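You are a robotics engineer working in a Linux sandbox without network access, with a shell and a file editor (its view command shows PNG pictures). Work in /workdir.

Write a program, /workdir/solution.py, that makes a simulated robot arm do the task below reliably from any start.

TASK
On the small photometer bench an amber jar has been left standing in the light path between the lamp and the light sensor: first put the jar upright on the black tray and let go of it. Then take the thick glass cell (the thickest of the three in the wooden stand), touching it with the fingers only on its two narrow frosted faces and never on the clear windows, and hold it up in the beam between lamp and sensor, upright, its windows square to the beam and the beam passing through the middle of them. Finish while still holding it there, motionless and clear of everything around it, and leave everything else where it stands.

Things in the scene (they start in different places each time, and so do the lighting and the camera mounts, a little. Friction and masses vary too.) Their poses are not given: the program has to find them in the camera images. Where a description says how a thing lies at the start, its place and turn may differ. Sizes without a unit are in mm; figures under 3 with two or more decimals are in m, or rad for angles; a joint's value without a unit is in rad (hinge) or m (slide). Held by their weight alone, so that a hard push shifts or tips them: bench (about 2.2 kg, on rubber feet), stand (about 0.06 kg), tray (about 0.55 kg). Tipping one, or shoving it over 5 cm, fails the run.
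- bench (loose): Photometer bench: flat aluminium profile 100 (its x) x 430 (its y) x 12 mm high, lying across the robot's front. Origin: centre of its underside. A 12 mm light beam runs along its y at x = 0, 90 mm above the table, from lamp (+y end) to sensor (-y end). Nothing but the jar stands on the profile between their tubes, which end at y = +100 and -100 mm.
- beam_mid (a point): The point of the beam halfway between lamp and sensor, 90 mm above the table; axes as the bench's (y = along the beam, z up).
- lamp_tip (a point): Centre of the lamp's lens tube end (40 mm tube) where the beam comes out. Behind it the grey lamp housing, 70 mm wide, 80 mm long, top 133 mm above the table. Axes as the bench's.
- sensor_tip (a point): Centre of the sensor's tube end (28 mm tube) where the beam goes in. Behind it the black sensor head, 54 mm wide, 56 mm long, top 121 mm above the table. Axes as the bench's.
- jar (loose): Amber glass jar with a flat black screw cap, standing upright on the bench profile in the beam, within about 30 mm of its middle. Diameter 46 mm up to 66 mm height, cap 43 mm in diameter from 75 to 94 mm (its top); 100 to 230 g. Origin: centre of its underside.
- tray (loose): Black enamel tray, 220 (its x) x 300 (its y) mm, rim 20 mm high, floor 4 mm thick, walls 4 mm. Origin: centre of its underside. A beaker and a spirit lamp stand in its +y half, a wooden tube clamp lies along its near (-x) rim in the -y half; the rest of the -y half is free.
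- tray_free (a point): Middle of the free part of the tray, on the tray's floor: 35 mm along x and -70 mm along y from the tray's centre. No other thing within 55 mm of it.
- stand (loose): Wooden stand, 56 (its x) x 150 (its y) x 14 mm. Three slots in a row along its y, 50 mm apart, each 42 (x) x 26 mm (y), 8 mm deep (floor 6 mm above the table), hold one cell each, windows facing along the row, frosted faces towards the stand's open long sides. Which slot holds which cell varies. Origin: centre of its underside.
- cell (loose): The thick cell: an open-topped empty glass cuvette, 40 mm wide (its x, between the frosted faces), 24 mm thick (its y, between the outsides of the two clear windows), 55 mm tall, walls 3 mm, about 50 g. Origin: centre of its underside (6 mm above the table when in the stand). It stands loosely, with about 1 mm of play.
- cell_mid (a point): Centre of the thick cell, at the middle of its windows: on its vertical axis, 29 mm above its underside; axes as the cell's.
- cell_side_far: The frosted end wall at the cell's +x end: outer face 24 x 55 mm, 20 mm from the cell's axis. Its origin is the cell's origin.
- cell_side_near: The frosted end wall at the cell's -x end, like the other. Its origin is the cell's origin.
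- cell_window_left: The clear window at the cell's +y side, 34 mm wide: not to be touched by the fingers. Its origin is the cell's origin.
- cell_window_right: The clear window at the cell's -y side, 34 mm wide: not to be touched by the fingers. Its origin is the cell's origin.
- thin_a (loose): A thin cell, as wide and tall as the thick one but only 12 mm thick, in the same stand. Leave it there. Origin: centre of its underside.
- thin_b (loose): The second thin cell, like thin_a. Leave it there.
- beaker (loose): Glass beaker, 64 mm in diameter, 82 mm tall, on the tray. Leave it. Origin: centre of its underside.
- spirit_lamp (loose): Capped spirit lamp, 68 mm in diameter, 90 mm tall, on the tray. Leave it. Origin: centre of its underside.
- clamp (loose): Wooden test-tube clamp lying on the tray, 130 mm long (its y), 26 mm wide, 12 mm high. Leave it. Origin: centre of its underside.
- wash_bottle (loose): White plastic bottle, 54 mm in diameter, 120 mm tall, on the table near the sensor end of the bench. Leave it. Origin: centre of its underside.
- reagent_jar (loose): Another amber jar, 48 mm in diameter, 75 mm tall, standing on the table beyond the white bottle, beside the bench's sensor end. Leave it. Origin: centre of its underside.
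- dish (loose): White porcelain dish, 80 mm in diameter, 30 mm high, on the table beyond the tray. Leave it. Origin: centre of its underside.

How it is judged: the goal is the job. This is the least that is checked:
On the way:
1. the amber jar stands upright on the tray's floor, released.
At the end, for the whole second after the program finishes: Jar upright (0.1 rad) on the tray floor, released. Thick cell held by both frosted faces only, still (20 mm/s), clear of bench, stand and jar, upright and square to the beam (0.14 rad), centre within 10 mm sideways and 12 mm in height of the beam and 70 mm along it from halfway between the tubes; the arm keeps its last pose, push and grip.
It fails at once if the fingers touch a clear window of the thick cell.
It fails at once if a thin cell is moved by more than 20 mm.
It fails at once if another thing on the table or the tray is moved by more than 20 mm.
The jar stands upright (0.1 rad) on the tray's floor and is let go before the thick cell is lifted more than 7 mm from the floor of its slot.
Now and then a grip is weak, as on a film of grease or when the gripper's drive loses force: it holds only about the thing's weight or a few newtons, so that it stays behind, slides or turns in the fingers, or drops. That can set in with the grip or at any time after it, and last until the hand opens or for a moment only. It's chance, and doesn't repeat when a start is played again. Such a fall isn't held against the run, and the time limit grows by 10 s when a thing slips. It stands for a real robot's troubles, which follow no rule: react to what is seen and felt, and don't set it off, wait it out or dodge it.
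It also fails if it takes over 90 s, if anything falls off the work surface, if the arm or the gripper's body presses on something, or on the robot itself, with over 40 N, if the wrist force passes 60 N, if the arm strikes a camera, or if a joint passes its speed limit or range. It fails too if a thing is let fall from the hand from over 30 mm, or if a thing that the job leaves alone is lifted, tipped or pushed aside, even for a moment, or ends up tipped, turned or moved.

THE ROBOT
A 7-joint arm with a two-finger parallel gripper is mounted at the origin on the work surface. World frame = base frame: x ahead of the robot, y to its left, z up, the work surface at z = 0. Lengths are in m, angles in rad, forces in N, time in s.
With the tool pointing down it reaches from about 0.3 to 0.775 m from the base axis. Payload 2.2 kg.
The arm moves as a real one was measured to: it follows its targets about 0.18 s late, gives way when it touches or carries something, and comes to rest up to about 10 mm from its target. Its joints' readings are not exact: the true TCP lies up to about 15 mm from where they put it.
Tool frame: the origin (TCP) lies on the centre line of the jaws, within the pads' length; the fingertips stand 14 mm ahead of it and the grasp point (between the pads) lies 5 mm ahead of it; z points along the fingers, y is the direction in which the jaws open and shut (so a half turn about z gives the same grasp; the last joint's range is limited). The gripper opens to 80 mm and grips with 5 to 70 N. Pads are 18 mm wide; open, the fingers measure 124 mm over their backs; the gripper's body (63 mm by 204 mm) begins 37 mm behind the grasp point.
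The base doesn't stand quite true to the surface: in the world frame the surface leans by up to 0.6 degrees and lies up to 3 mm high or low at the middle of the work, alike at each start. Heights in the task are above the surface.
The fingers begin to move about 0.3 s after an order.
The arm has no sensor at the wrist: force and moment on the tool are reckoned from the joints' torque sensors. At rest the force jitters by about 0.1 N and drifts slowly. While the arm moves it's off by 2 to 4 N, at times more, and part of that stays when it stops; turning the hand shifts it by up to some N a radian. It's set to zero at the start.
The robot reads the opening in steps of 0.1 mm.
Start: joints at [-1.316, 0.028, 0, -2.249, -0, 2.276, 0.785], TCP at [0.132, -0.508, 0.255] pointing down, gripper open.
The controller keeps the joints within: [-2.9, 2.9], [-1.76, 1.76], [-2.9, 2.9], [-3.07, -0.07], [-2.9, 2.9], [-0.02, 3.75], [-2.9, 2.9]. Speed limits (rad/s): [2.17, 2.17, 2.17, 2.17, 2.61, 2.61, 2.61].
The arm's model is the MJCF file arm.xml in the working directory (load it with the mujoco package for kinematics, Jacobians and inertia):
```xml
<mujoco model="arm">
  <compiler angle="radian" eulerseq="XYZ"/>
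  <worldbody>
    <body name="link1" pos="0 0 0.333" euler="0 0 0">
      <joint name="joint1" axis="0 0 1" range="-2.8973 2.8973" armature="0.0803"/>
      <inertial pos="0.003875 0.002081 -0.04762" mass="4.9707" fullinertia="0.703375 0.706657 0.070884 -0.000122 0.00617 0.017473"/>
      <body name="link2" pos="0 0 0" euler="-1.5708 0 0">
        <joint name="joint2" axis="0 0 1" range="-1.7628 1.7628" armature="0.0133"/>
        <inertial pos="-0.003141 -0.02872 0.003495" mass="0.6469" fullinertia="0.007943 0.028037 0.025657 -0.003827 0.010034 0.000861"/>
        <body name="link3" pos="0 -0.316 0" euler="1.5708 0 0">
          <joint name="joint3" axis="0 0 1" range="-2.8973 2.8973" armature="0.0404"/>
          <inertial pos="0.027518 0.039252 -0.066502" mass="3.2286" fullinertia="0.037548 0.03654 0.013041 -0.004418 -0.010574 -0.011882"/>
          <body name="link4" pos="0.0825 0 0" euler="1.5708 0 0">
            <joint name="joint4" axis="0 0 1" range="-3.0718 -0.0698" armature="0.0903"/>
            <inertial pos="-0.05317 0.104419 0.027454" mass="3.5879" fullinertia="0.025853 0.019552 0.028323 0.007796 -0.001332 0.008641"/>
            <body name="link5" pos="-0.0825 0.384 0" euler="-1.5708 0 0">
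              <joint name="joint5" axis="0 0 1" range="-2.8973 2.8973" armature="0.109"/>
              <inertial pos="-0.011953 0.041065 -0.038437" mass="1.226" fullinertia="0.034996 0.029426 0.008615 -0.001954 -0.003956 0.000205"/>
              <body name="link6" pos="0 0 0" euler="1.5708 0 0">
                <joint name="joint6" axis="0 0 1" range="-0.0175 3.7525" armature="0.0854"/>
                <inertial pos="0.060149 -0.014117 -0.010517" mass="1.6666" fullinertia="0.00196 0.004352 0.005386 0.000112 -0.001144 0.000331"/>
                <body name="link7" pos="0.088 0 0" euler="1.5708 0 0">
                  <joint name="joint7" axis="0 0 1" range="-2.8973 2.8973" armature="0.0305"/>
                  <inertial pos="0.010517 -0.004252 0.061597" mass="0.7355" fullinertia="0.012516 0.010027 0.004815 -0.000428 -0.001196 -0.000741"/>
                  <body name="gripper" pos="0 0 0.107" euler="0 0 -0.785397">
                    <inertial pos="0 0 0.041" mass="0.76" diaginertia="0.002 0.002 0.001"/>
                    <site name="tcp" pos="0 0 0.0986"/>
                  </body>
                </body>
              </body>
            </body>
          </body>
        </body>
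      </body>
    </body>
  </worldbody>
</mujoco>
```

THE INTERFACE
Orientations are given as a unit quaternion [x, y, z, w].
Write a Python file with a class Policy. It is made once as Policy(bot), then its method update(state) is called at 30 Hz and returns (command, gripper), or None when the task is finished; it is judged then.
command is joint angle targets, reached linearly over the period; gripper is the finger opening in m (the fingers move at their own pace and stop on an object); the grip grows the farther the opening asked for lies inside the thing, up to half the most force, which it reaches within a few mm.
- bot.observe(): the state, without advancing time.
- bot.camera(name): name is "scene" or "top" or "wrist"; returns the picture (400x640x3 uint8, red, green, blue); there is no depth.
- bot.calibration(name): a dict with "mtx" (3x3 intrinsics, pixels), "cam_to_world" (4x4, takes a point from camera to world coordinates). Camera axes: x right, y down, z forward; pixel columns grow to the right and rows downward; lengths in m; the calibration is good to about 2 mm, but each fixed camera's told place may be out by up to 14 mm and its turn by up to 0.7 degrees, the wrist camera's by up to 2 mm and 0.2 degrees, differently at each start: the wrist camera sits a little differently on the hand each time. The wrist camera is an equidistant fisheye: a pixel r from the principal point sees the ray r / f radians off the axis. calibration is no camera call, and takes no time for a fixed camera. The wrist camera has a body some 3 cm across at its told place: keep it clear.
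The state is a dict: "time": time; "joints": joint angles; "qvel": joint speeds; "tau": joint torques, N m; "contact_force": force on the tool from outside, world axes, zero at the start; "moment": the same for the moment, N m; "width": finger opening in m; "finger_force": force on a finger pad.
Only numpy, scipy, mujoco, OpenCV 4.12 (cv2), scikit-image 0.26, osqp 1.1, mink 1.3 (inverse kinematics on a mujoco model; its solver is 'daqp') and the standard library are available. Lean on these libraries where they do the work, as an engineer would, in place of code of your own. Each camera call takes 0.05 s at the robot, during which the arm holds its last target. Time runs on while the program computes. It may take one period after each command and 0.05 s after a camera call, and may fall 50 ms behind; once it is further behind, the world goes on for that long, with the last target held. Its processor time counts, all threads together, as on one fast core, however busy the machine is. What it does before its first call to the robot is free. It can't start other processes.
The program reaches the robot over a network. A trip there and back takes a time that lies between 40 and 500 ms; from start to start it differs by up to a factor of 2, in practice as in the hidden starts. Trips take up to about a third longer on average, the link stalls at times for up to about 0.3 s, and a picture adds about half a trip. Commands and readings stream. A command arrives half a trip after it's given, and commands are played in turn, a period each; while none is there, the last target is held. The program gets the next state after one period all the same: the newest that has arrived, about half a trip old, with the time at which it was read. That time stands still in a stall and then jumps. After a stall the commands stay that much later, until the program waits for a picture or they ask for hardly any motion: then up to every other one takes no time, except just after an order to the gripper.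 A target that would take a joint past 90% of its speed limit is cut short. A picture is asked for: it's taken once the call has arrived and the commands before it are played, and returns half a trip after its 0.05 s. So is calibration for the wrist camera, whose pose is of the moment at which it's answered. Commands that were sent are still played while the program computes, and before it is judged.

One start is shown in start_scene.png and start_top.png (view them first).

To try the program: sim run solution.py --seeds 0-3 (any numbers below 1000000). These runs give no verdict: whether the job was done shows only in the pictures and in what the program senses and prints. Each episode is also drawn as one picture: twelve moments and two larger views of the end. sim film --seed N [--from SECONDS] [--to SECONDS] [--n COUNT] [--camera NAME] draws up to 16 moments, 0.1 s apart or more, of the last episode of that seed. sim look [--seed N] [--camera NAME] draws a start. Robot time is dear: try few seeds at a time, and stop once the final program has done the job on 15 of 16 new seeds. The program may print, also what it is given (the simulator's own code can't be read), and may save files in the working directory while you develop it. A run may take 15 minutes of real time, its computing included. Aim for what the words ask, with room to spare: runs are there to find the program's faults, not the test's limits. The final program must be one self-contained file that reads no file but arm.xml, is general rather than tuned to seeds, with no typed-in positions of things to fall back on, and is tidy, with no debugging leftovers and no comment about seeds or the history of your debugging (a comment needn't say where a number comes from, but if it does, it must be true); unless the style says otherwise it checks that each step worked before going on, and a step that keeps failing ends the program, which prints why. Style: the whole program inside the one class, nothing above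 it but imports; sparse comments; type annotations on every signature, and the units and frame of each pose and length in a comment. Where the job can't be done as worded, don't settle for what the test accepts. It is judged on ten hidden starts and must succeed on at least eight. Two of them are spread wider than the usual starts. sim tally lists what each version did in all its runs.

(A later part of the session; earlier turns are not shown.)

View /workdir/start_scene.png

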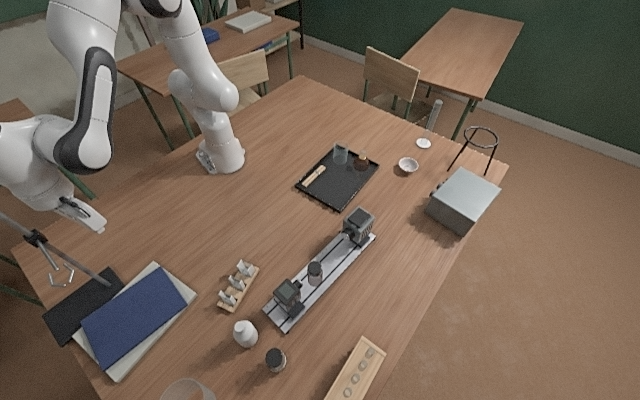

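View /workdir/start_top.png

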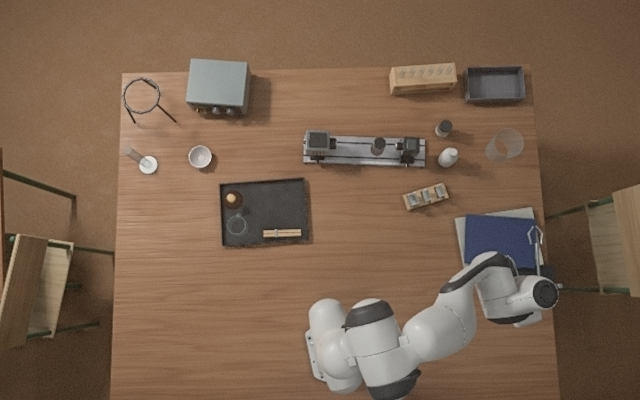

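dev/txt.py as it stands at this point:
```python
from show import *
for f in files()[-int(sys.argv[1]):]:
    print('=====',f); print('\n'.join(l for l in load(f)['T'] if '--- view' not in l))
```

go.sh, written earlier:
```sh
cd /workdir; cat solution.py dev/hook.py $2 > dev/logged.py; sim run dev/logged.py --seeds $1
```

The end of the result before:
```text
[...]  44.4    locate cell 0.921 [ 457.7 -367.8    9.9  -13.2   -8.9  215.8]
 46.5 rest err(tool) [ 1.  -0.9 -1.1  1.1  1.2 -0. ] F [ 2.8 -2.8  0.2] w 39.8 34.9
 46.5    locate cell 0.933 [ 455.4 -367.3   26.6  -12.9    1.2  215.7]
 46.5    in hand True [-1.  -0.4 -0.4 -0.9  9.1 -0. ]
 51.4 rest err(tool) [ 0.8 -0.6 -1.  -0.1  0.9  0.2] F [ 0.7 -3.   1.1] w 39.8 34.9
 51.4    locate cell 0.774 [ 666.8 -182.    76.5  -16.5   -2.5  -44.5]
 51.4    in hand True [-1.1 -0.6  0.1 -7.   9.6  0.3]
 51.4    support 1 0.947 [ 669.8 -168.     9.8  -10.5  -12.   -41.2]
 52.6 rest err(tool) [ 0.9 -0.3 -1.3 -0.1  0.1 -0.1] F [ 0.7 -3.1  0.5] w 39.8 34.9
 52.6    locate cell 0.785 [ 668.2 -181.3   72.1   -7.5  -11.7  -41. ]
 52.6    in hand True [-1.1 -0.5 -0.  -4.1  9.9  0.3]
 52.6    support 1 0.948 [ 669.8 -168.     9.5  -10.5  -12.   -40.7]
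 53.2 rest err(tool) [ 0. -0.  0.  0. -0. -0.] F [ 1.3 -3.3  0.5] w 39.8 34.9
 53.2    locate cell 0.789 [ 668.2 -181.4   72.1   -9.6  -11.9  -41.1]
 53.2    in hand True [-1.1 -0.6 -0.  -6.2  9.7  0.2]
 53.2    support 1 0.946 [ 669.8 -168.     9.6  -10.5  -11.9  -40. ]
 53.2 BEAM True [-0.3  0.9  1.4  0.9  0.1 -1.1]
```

```bash
cd /workdir && md5sum solution.py && sim run solution.py --seeds 200-203 2>&1 | tail -40
```

```text
88e2f763e7b166be4f7837fc1bd5a95d  solution.py
seed 200: ran (42.11 s, 0.76 s of it while the program computed)
  peaks (forces smoothed over 0.04 s; joint_speed as a share of its limit): {'wrist_N': 9.38, 'joint_speed': 0.49}
  printed:
    Done at 40.6 s: the jar is on the tray and the thick cell is in the beam.
seed 201: ran (40.71 s, 0.82 s of it while the program computed)
  peaks (forces smoothed over 0.04 s; joint_speed as a share of its limit): {'wrist_N': 10.88, 'joint_speed': 0.48}
  printed:
    Done at 39.3 s: the jar is on the tray and the thick cell is in the beam.
seed 202: ran (40.92 s, 0.82 s of it while the program computed)
  peaks (forces smoothed over 0.04 s; joint_speed as a share of its limit): {'wrist_N': 4.72, 'joint_speed': 0.48}
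  printed:
    Done at 39.5 s: the jar is on the tray and the thick cell is in the beam.
seed 203: ran (41.48 s, 0.82 s of it while the program computed)
  peaks (forces smoothed over 0.04 s; joint_speed as a share of its limit): {'wrist_N': 11.54, 'joint_speed': 0.47}
  printed:
    Done at 40.1 s: the jar is on the tray and the thick cell is in the beam.
seed 200 drawn, picture: /workdir/pics/film_37_200.png
seed 201 drawn, picture: /workdir/pics/film_37_201.png
seed 202 drawn, picture: /workdir/pics/film_37_202.png
seed 203 drawn, picture: /workdir/pics/film_37_203.png
4 run
```

View /workdir/pics/film_37_200.png

View /workdir/pics/film_37_201.png

View /workdir/pics/film_37_202.png

View /workdir/pics/film_37_203.png

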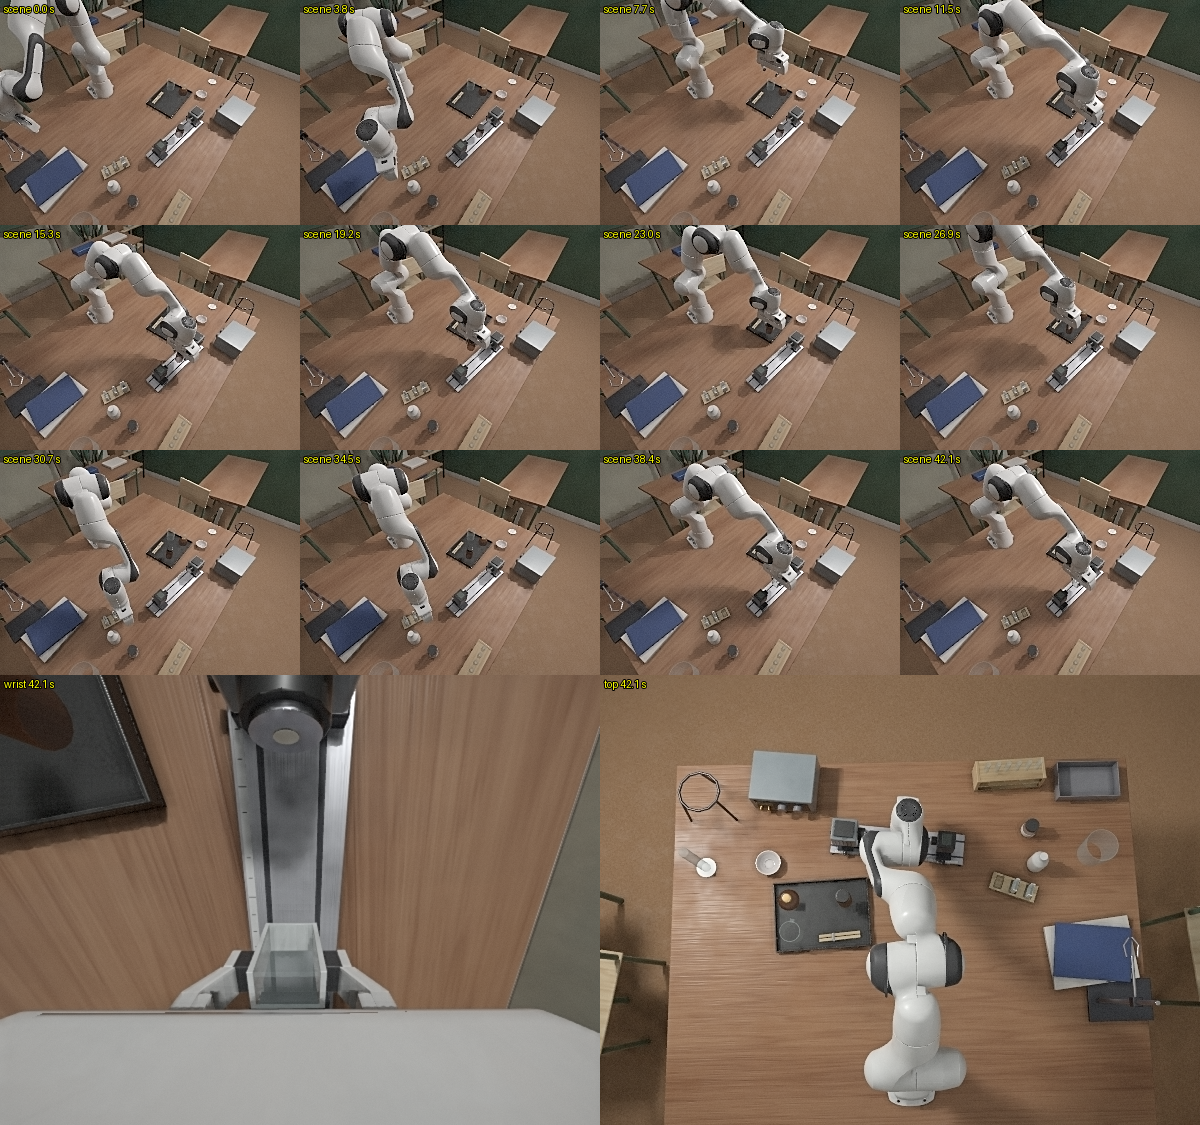

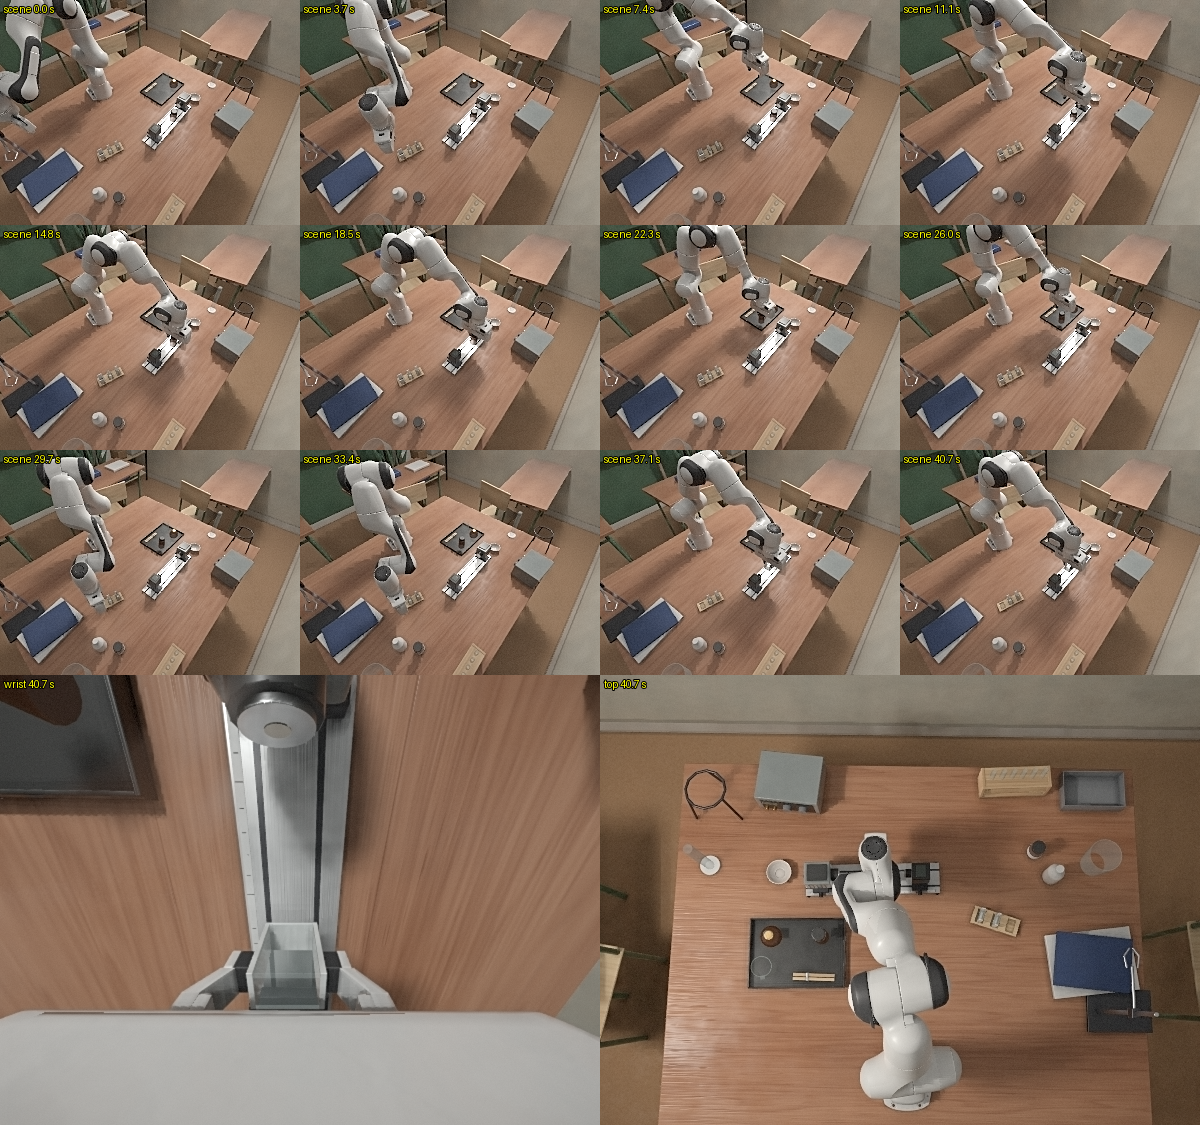

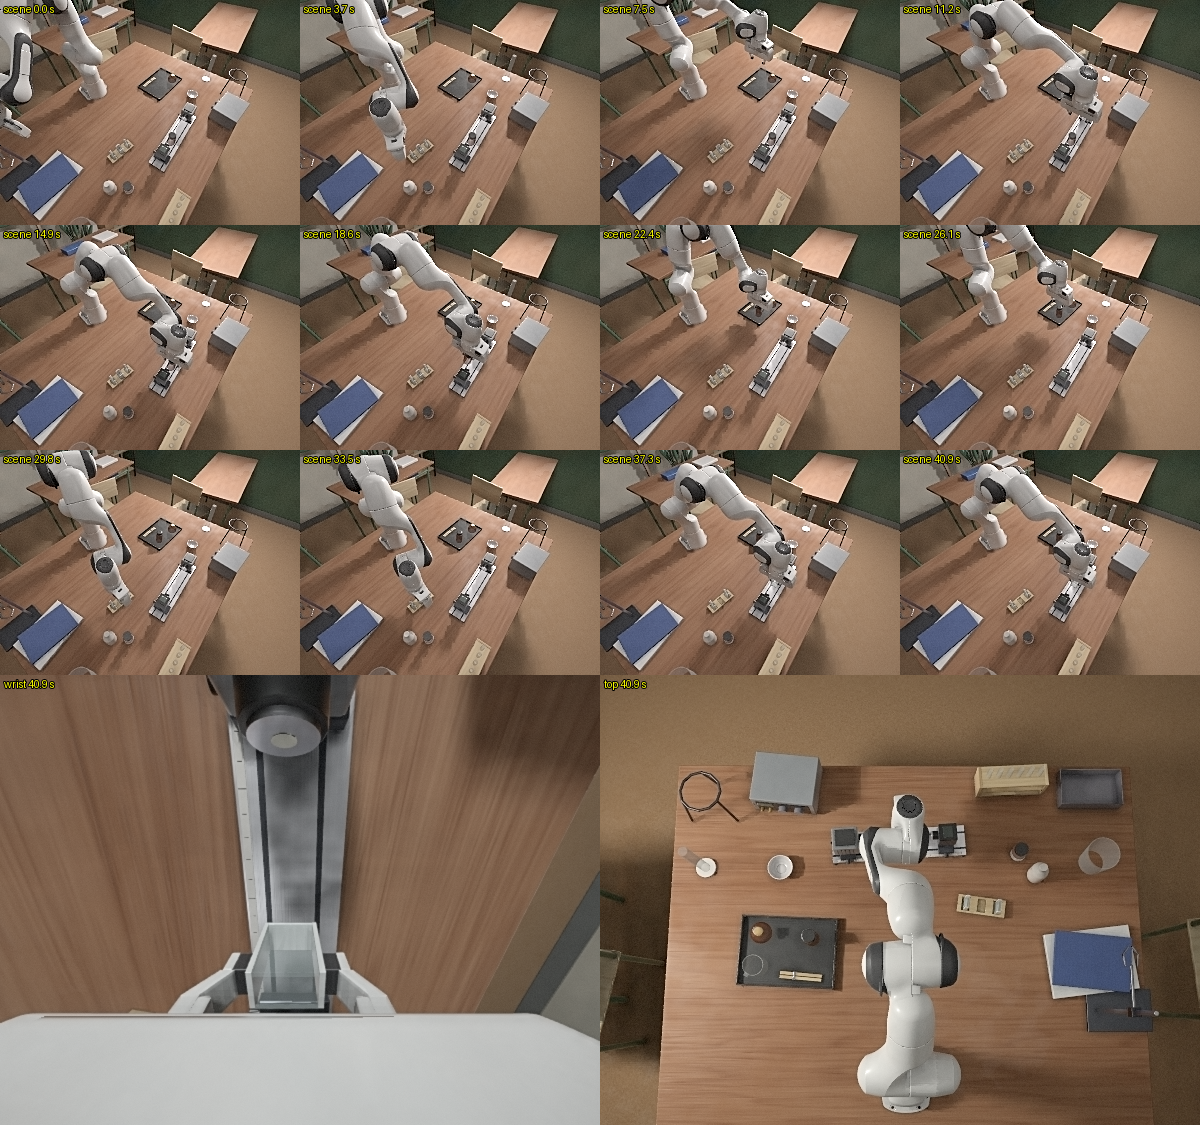

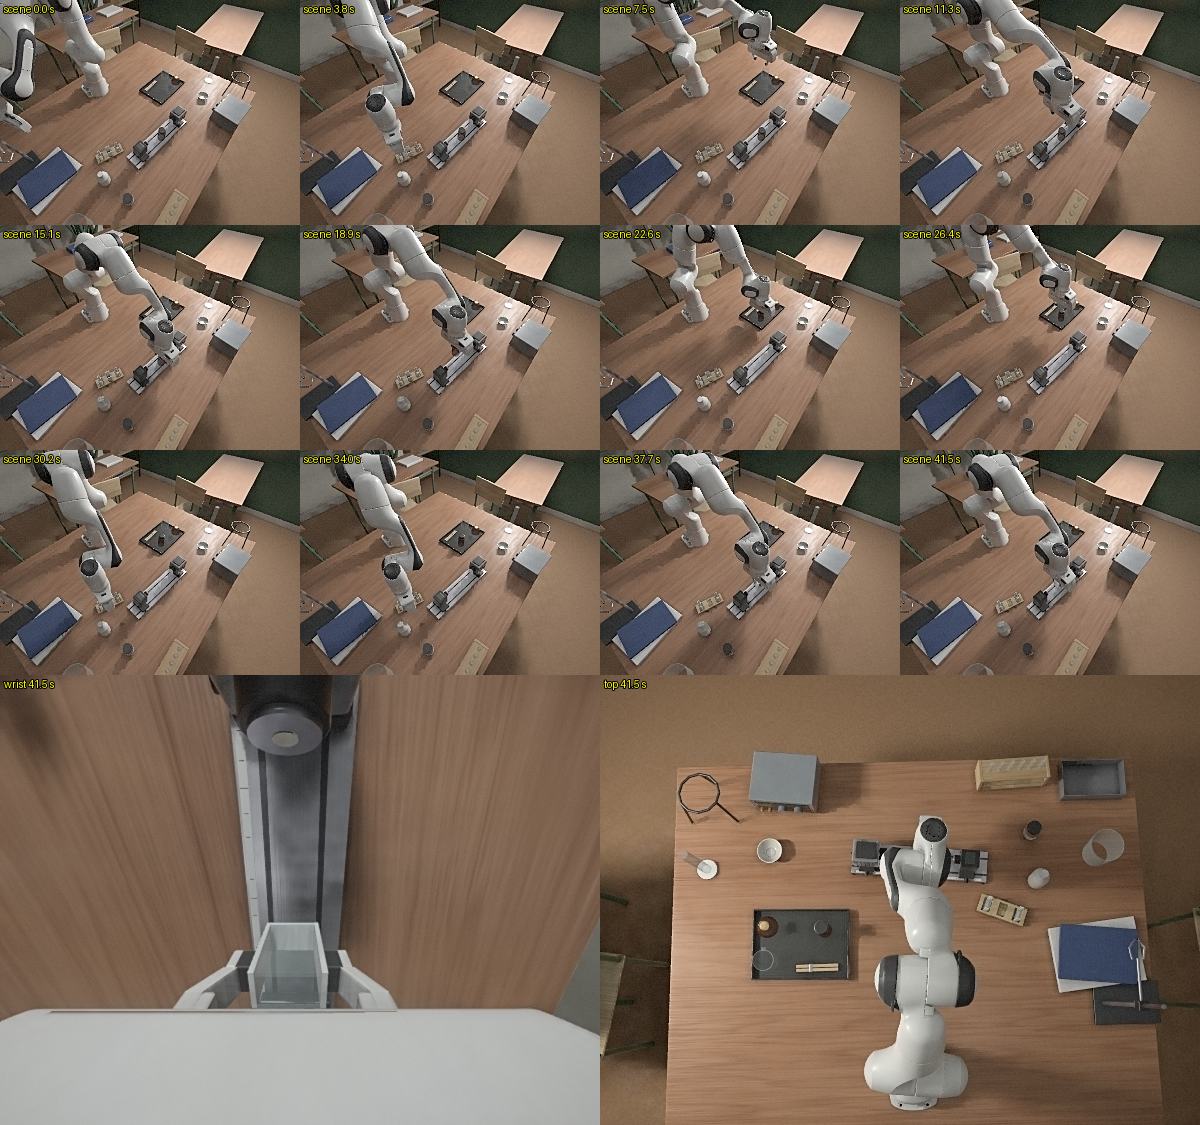

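```bash
cd /workdir && sim run solution.py --seeds 204-207 2>&1 | tail -40
```

```text
seed 204: ran (40.54 s, 0.81 s of it while the program computed)
  peaks (forces smoothed over 0.04 s; joint_speed as a share of its limit): {'wrist_N': 9.35, 'joint_speed': 0.48}
  printed:
    Done at 39.2 s: the jar is on the tray and the thick cell is in the beam.
seed 205: ran (40.45 s, 0.76 s of it while the program computed)
  peaks (forces smoothed over 0.04 s; joint_speed as a share of its limit): {'wrist_N': 11.83, 'joint_speed': 0.48}
  printed:
    Done at 39.1 s: the jar is on the tray and the thick cell is in the beam.
seed 206: ran (49.93 s, 0.78 s of it while the program computed)
  peaks (forces smoothed over 0.04 s; joint_speed as a share of its limit): {'wrist_N': 11.32, 'joint_speed': 0.49}
  printed:
    The grip on the cell is not good at 32.9 s.
    Done at 48.5 s: the jar is on the tray and the thick cell is in the beam.
seed 207: ran (45.74 s, 2.36 s of it while the program computed)
  peaks (forces smoothed over 0.04 s; joint_speed as a share of its limit): {'wrist_N': 8.45, 'joint_speed': 0.48}
  printed:
    The grip on the jar is not good at 22.8 s.
    Done at 43.9 s: the jar is on the tray and the thick cell is in the beam.
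seed 204 drawn, picture: /workdir/pics/film_41_204.png
seed 205 drawn, picture: /workdir/pics/film_41_205.png
seed 206 drawn, picture: /workdir/pics/film_41_206.png
seed 207 drawn, picture: /workdir/pics/film_41_207.png
4 run
```

View /workdir/pics/film_41_204.png

View /workdir/pics/film_41_205.png

View /workdir/pics/film_41_206.png

View /workdir/pics/film_41_207.png

```bash
cd /workdir && sim film --seed 207 --from 20.5 --to 28 --n 16 --camera wrist
```

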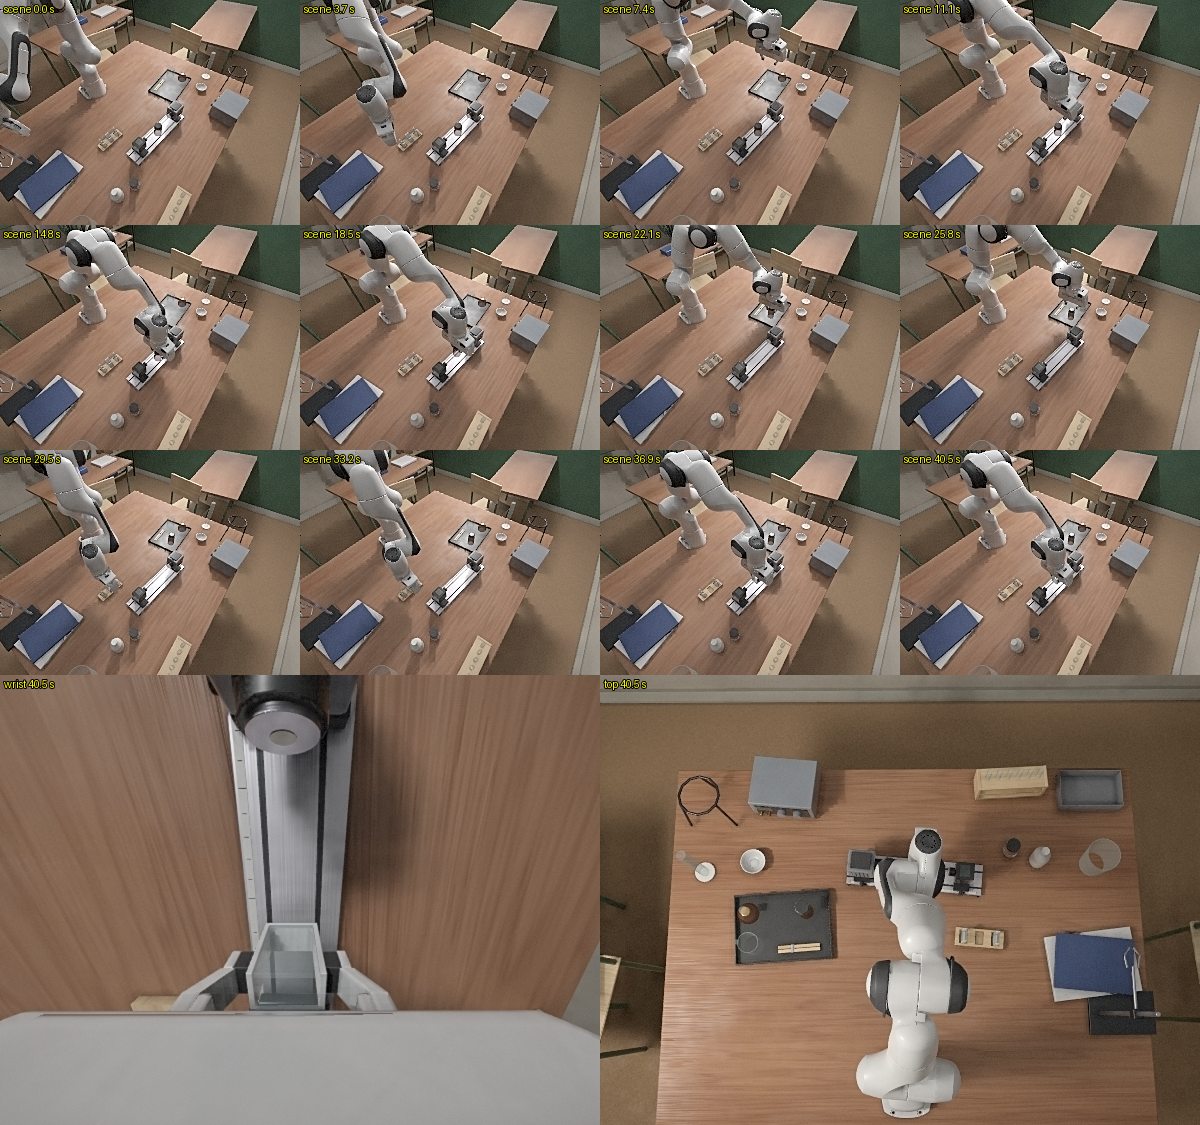

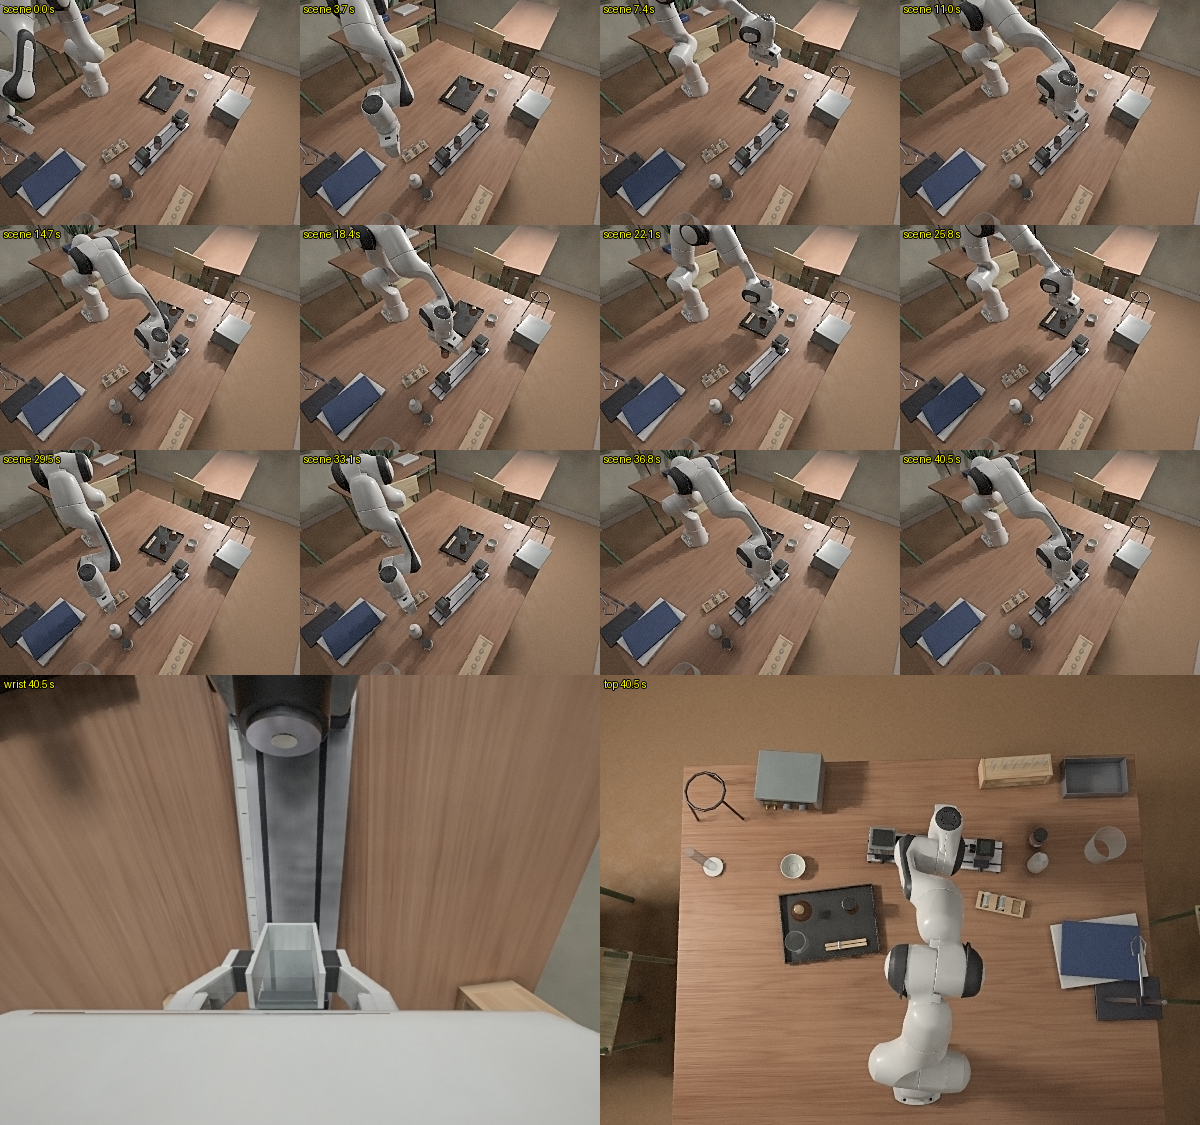

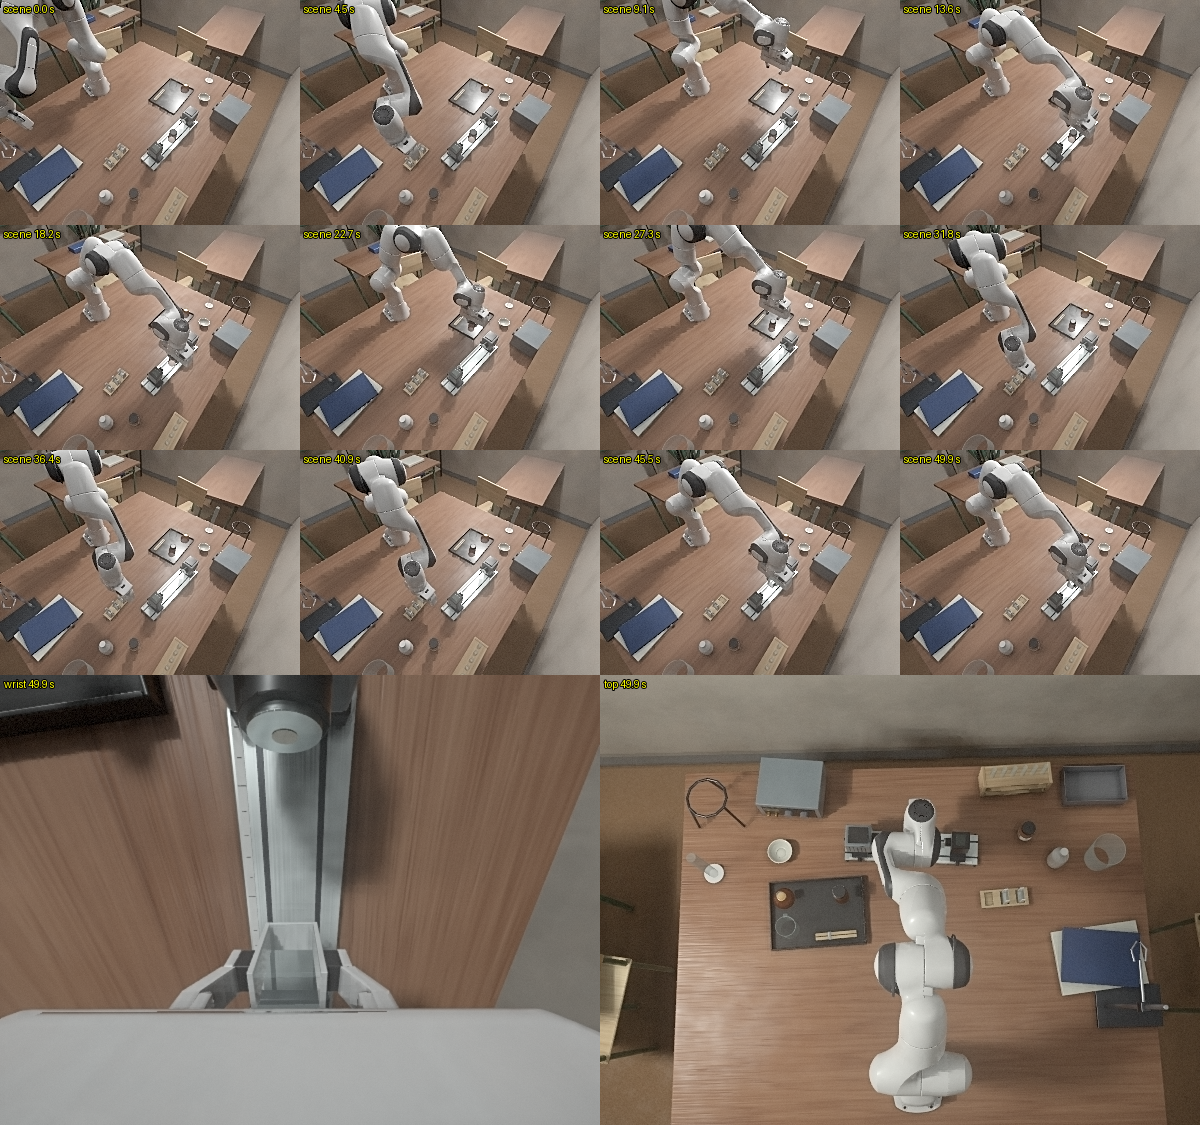

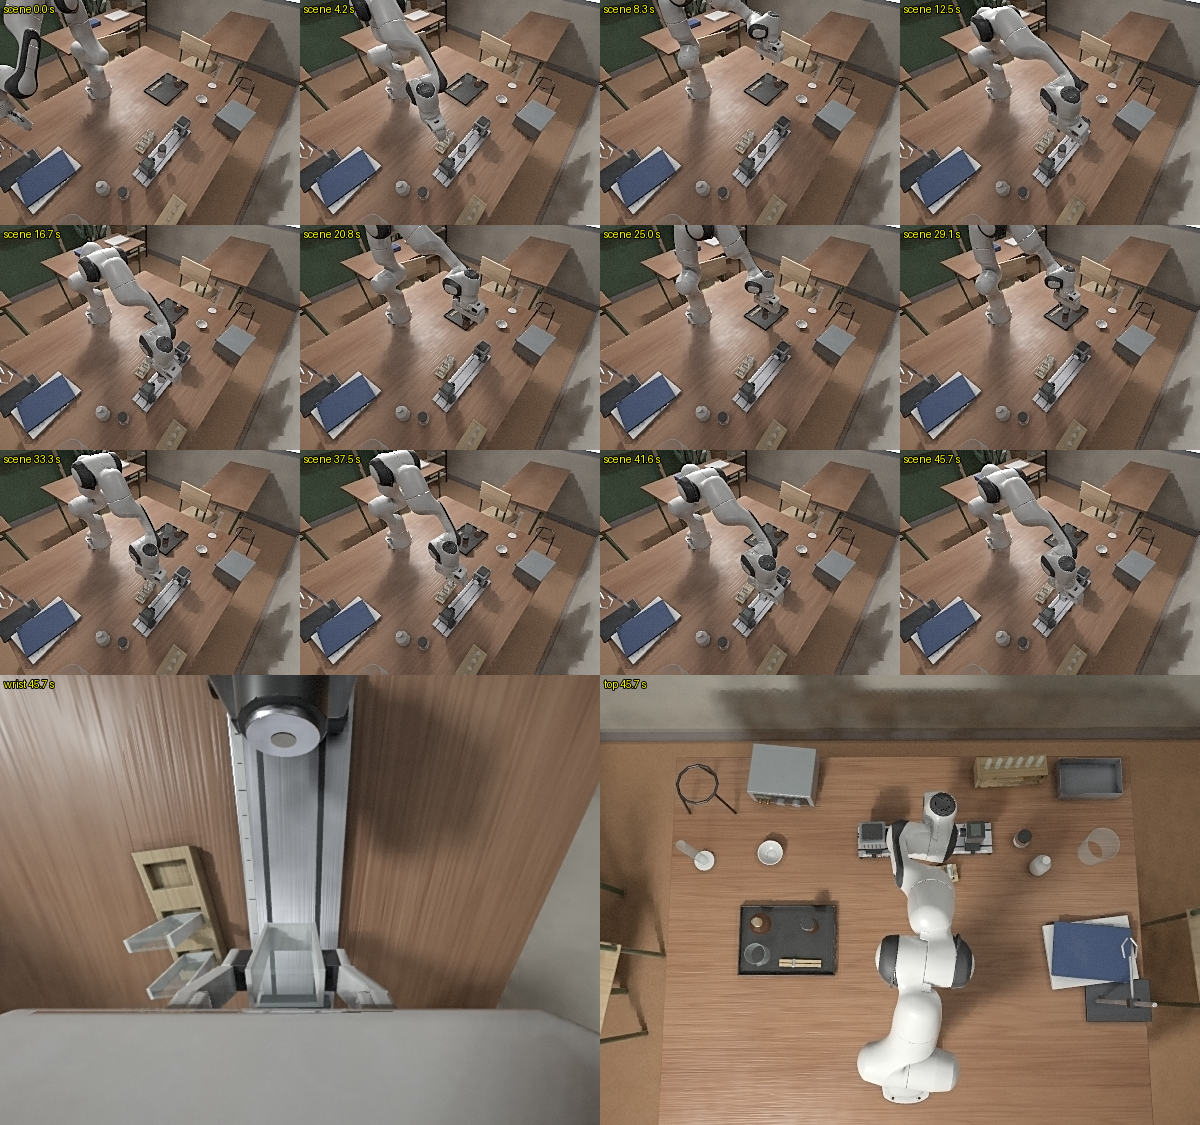

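```text
picture: /workdir/pics/part_4_207.png
```

View /workdir/pics/part_4_207.png

```bash
cd /workdir && sim film --seed 206 --from 30.5 --to 42 --n 16 --camera wrist
```

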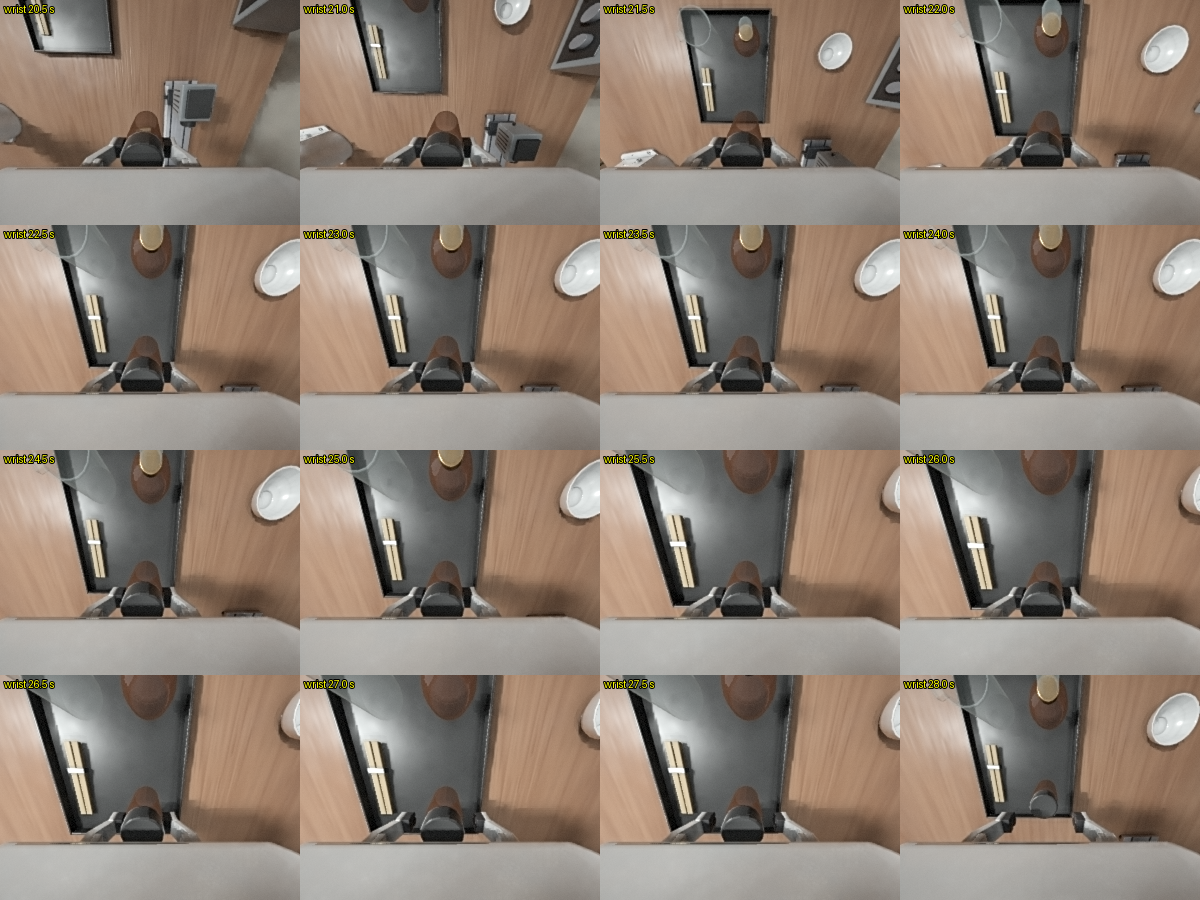

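```text
picture: /workdir/pics/part_5_206.png
```

View /workdir/pics/part_5_206.png

```bash
cd /workdir && sh dev/go.sh 207 | tail; python dev/txt.py 1 | cut -c1-170
```

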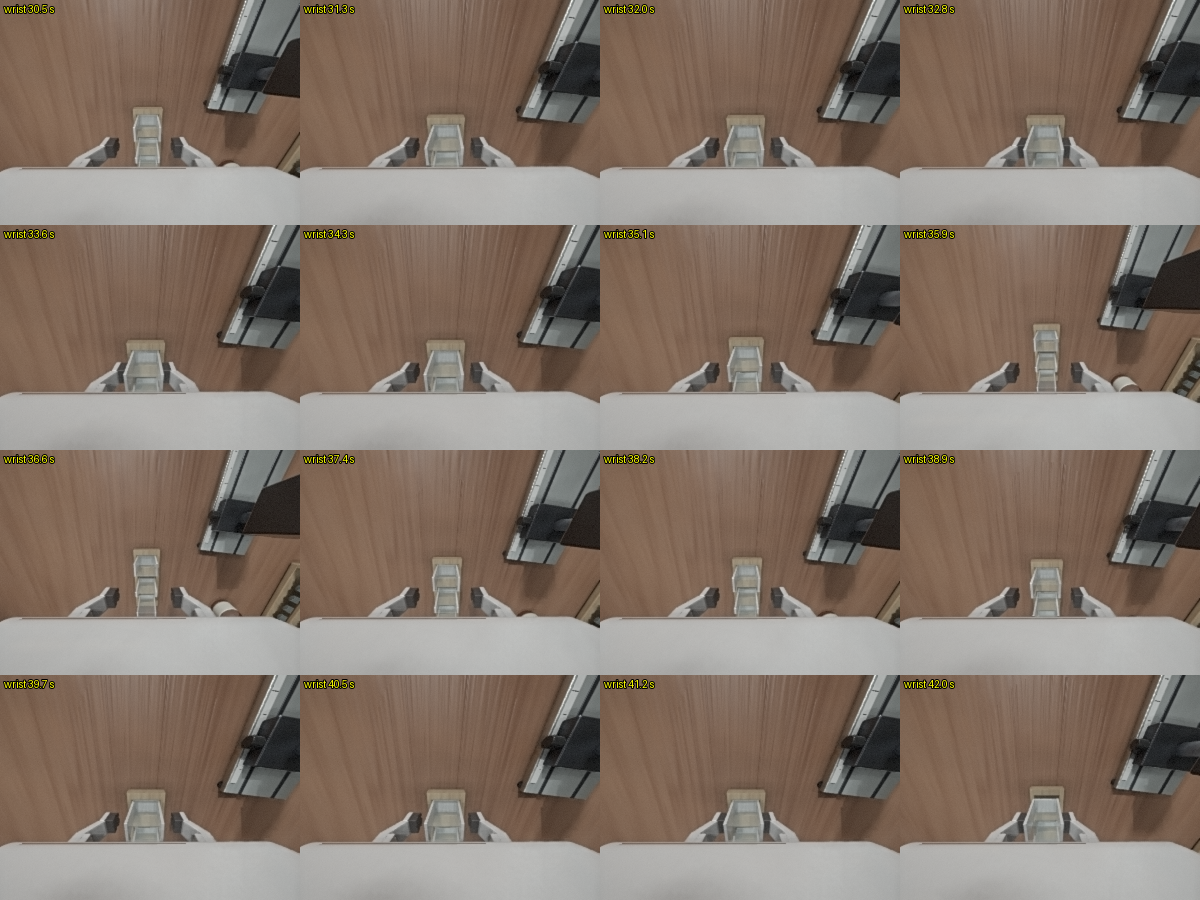

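```text
seed 207: ran (45.98 s, 2.57 s of it while the program computed)
  peaks (forces smoothed over 0.04 s; joint_speed as a share of its limit): {'wrist_N': 7.73, 'joint_speed': 0.48}
  printed:
    The grip on the jar is not good at 22.8 s.
    beam error mm/mrad [-0.2  0.3  1.7 -0.2 -0.3  0.2]
    Done at 44.1 s: the jar is on the tray and the thick cell is in the beam.
    saved 530_094
seed 207 drawn, picture: /workdir/pics/film_42_207.png
1 run
===== data/run_530_094_20789.pk
  0.0 {'bench': array([650. , -70. ,  26.1]), 'tray': array([325., 365.,   0.]), 'stand': array([530. , -95. , 178.7]), 'bottle': array([ 555., -425.,    0.])}
  5.1 rest err(tool) [ 0.3  0.  -0.2 -0.1 -0.  -0.4] F [-4.7 -0.9 -1.7] w 0.4 0.0
  5.1    support 7 0.94 [549.6 -99.    9.  -31.3   1.3 152.8]
  8.3 rest err(tool) [-0.5  1.3  0.3  0.3 -0.3  1.5] F [-1.4 -1.3 -2.3] w 80.0 0.0
  8.3    support 1 0.979 [353.7 369.4   2.3  20.1 -10.6   5.5]
 11.4 rest err(tool) [ 0.2 -0.4 -0.5 -0.3 -0.2 -0.3] F [-4.2  1.5 -0.5] w 80.0 0.0
 11.4    support 1 0.678 [668.1 -68.6  12.2  19.7 -11.1  33.9]
 11.4    support 2 0.444 [668.1 -68.6  12.2  19.7 -11.1  33.9]
 11.4 lean jar [0. 0.]
 13.4 rest err(tool) [ 0.5 -0.3 -0.8 -0.2 -0.  -0.2] F [-3.1  0.1 -1.6] w 72.0 0.0
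 13.4    locate jar 0.728 [ 671.4 -101.6   25.5   19.7  -11.1   33.9]
 15.6 rest err(tool) [ 0.5 -0.4 -1.   0.  -0.3  1. ] F [-4.2  0.2 -0.5] w 72.0 0.0
 15.6    locate jar 0.807 [671.5 -99.7  25.3  19.7 -11.1  33.9]
 18.1 rest err(tool) [ 0.6 -0.7 -0.7  0.7  0.3 -1. ] F [-4.1  1.3 -4.6] w 44.3 35.0
 18.1    locate jar 0.692 [ 670.2 -100.    40.5    7.   -11.3   34.9]
 18.1    locate jar 0.794 [ 670.  -101.1   37.1  -20.3   -4.1   34.8]
 18.1    in hand True [ -0.4  -0.6  -1.5 -13.1  -0.8  -0. ]
 22.8 rest err(tool) [-1.3  0.9  0.9  0.2 -1.3  1. ] F [-3.   1.3 -2.1] w 44.3 35.0
 22.8    locate jar 0.696 [390.7 299.4  59.    5.7 -11.7   4.5]
 22.8    locate jar 0.871 [390.5 297.9  53.6 -20.7  -4.5   4.5]
 22.8    in hand False [ -0.6  -2.2  -7.  -39.5   5.9  -0.1]
 23.2 rest err(tool) [ 0.  0. -0. -0.  0.  0.] F [-3.1  1.3 -2. ] w 44.3 35.0
 23.2    locate jar 0.682 [390.7 299.4  59.2   5.4 -12.3   4.5]
 23.2    locate jar 0.87 [390.5 298.   53.6 -20.   -5.2   4.5]
 23.2    in hand False [ -0.5  -2.2  -7.  -38.7   5.1  -0.1]
 26.1 rest err(tool) [ 0.6  2.2 -6.1 -4.4  3.7  0.3] F [-4.8 -1.4  0.9] w 44.3 35.0
 28.9 rest err(tool) [-1.   0.9  0.3 -0.5 -0.8  0.6] F [-4.2  0.2 -3.1] w 72.0 0.0
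 28.9    locate jar 0.842 [393.9 296.7   4.2  20.1 -10.5   3.9]
 28.9 lean cell [0. 0.]
 32.0 rest err(tool) [-0.1 -0.1 -0.2  0.  -0.2  0.1] F [-2.7  0.9 -1.3] w 66.0 0.0
 32.0    locate cell 0.674 [544.1 -43.7  12.9  18.2 -13.5 158. ]
 34.1 rest err(tool) [ 0.2 -0.4 -0.6  0.2 -0.1  0.1] F [-3.1 -0.2  0.8] w 66.0 0.0
 34.1    locate cell 0.665 [544.2 -42.7  12.4  18.2 -13.5 158. ]
 36.5 rest err(tool) [ 0.3 -0.3 -0.8  0.  -0.1 -0.4] F [-3.4  0.2 -3.8] w 39.8 35.0
 36.5    locate cell 0.692 [543.3 -44.2  29.2 -21.2  -8.3 158.3]
 36.5    locate cell 0.691 [543.3 -44.2  29.2 -21.9  -8.2 158.4]
 36.5    locate cell 0.706 [543.3 -44.8  29.6 -40.   -5.6 157.3]
 36.5    locate cell 0.354 [541.6 -38.8  29.3 115.9  11.1 162.3]
 36.5    locate cell 0.419 [ 545.9  -56.    30.9 -331.3  -29.   163.9]
 36.5    locate cell 0.307 [539.8 -23.7  23.2 436.3 -10.5 159.8]
 36.5    locate cell 0.34 [ 547.5  -41.7   33.    -4.3 -107.3  157.2]
 36.5    locate cell 0.672 [543.1 -44.1  29.4 -18.9  -3.3 159.9]
 36.5    locate cell 0.306 [ 550.6  -41.1   33.    19.5 -200.   155.2]
 36.5    locate cell 0.307 [537.2 -42.8  34.1  14.  156.4 161. ]
 36.5    in hand True [ -0.6  -1.4   0.  -39.3   5.2  -0.1]
 41.1 rest err(tool) [ 0.5 -0.5 -1.  -0.2 -0.4 -0.1] F [-5.   0.7 -0.7] w 39.8 35.0
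 41.1    locate cell 0.311 [667.  -85.6  73.8 -17.3  -6.3  33.9]
 41.1    locate cell 0.328 [667.  -85.6  73.8 -16.8  -6.8  33.9]
 41.1    locate cell 0.358 [ 667.6  -91.7   75.5 -149.5  -14.6   33.9]
 41.1    locate cell 0.306 [665.9 -78.8  75.7 164.9   8.9  37.9]
 41.1    locate cell 0.36 [ 668.2  -99.5   75.8 -340.4  -21.7   38.5]
 41.1    locate cell 0.25 [666.3 -67.8  72.2 402.3 -10.7  33.7]
 41.1    locate cell 0.189 [ 672.6  -82.6   75.5   22.3 -116.9   31.4]
 41.1    locate cell 0.381 [665.5 -81.8  74.2  60.3  25.1  33. ]
 41.1    locate cell 0.205 [ 674.5  -84.1   71.8   31.1 -184.8   30.7]
 41.1    locate cell 0.118 [659.4 -85.3  77.5  29.5 177.3  37.6]
 41.1    in hand True [ 0.  0.  0.  0.  0. -0.]
 41.1    support 1 0.933 [668.4 -68.5   6.7  19.7 -11.1  33.5]
 42.9 rest err(tool) [ 0.3 -0.3 -1.2 -0.3 -0.2 -0. ] F [-4.1 -1.  -0.7] w 39.8 35.0
 42.9    locate cell 0.283 [667.5 -85.6  68.5 -15.6  -6.9  33.4]
 42.9    locate cell 0.297 [667.5 -85.6  68.6 -16.7  -6.8  33.4]
 42.9    locate cell 0.339 [ 667.9  -90.5   70.1 -124.2  -13.3   32.2]
 42.9    locate cell 0.341 [666.7 -78.8  66.7 168.9  -5.9  34.6]
 42.9    locate cell 0.309 [ 668.6  -98.6   70.3 -326.6  -24.9   38.5]
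 42.9    locate cell 0.237 [666.6 -69.1  70.  416.6  -3.5  36.6]
 42.9    locate cell 0.188 [ 673.3  -82.2   70.1   25.2 -122.4   30.6]
 42.9    locate cell 0.413 [665.8 -82.   68.9  62.1  28.   32.3]
 42.9    locate cell 0.176 [ 675.3  -83.5   66.5   43.6 -195.    29.9]
 42.9    locate cell 0.097 [657.4 -83.3  54.3  -4.7 173.2  37.7]
 42.9    in hand True [0. 0. 0. 0. 0. 0.]
 42.9    support 1 0.929 [668.4 -68.5   6.3  19.7 -11.1  33.4]
 44.1 rest err(tool) [ 0.  0. -0.  0.  0. -0.] F [-4.  -0.6 -0.9] w 39.8 35.0
 44.1    locate cell 0.297 [667.5 -85.6  68.5 -15.1  -7.4  33.3]
 44.1    locate cell 0.296 [667.5 -85.6  68.5 -15.5  -6.9  33.3]
 44.1    locate cell 0.34 [ 667.9  -90.5   70.1 -125.1  -13.    32.1]
 44.1    locate cell 0.354 [666.7 -79.2  66.5 161.   -7.1  34.5]
 44.1    locate cell 0.316 [ 668.5  -98.2   71.8 -331.2  -24.2   38.4]
 44.1    locate cell 0.221 [666.6 -68.8  69.8 414.8  -4.5  36.4]
 44.1    locate cell 0.195 [ 673.3  -82.4   70.3   23.  -122.    30.8]
 44.1    locate cell 0.408 [665.9 -81.9  69.   64.   26.8  32.2]
 44.1    locate cell 0.196 [ 675.3  -83.4   66.7   42.9 -191.3   30. ]
 44.1    locate cell 0.087 [657.3 -82.8  54.1  -2.9 174.3  37.7]
 44.1    in hand True [0. 0. 0. 0. 0. 0.]
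 44.1    support 1 0.924 [668.4 -68.5   6.2  19.7 -11.1  33.3]
 44.1 BEAM True [-0.2  0.3  1.7 -0.2 -0.3  0.2]
```

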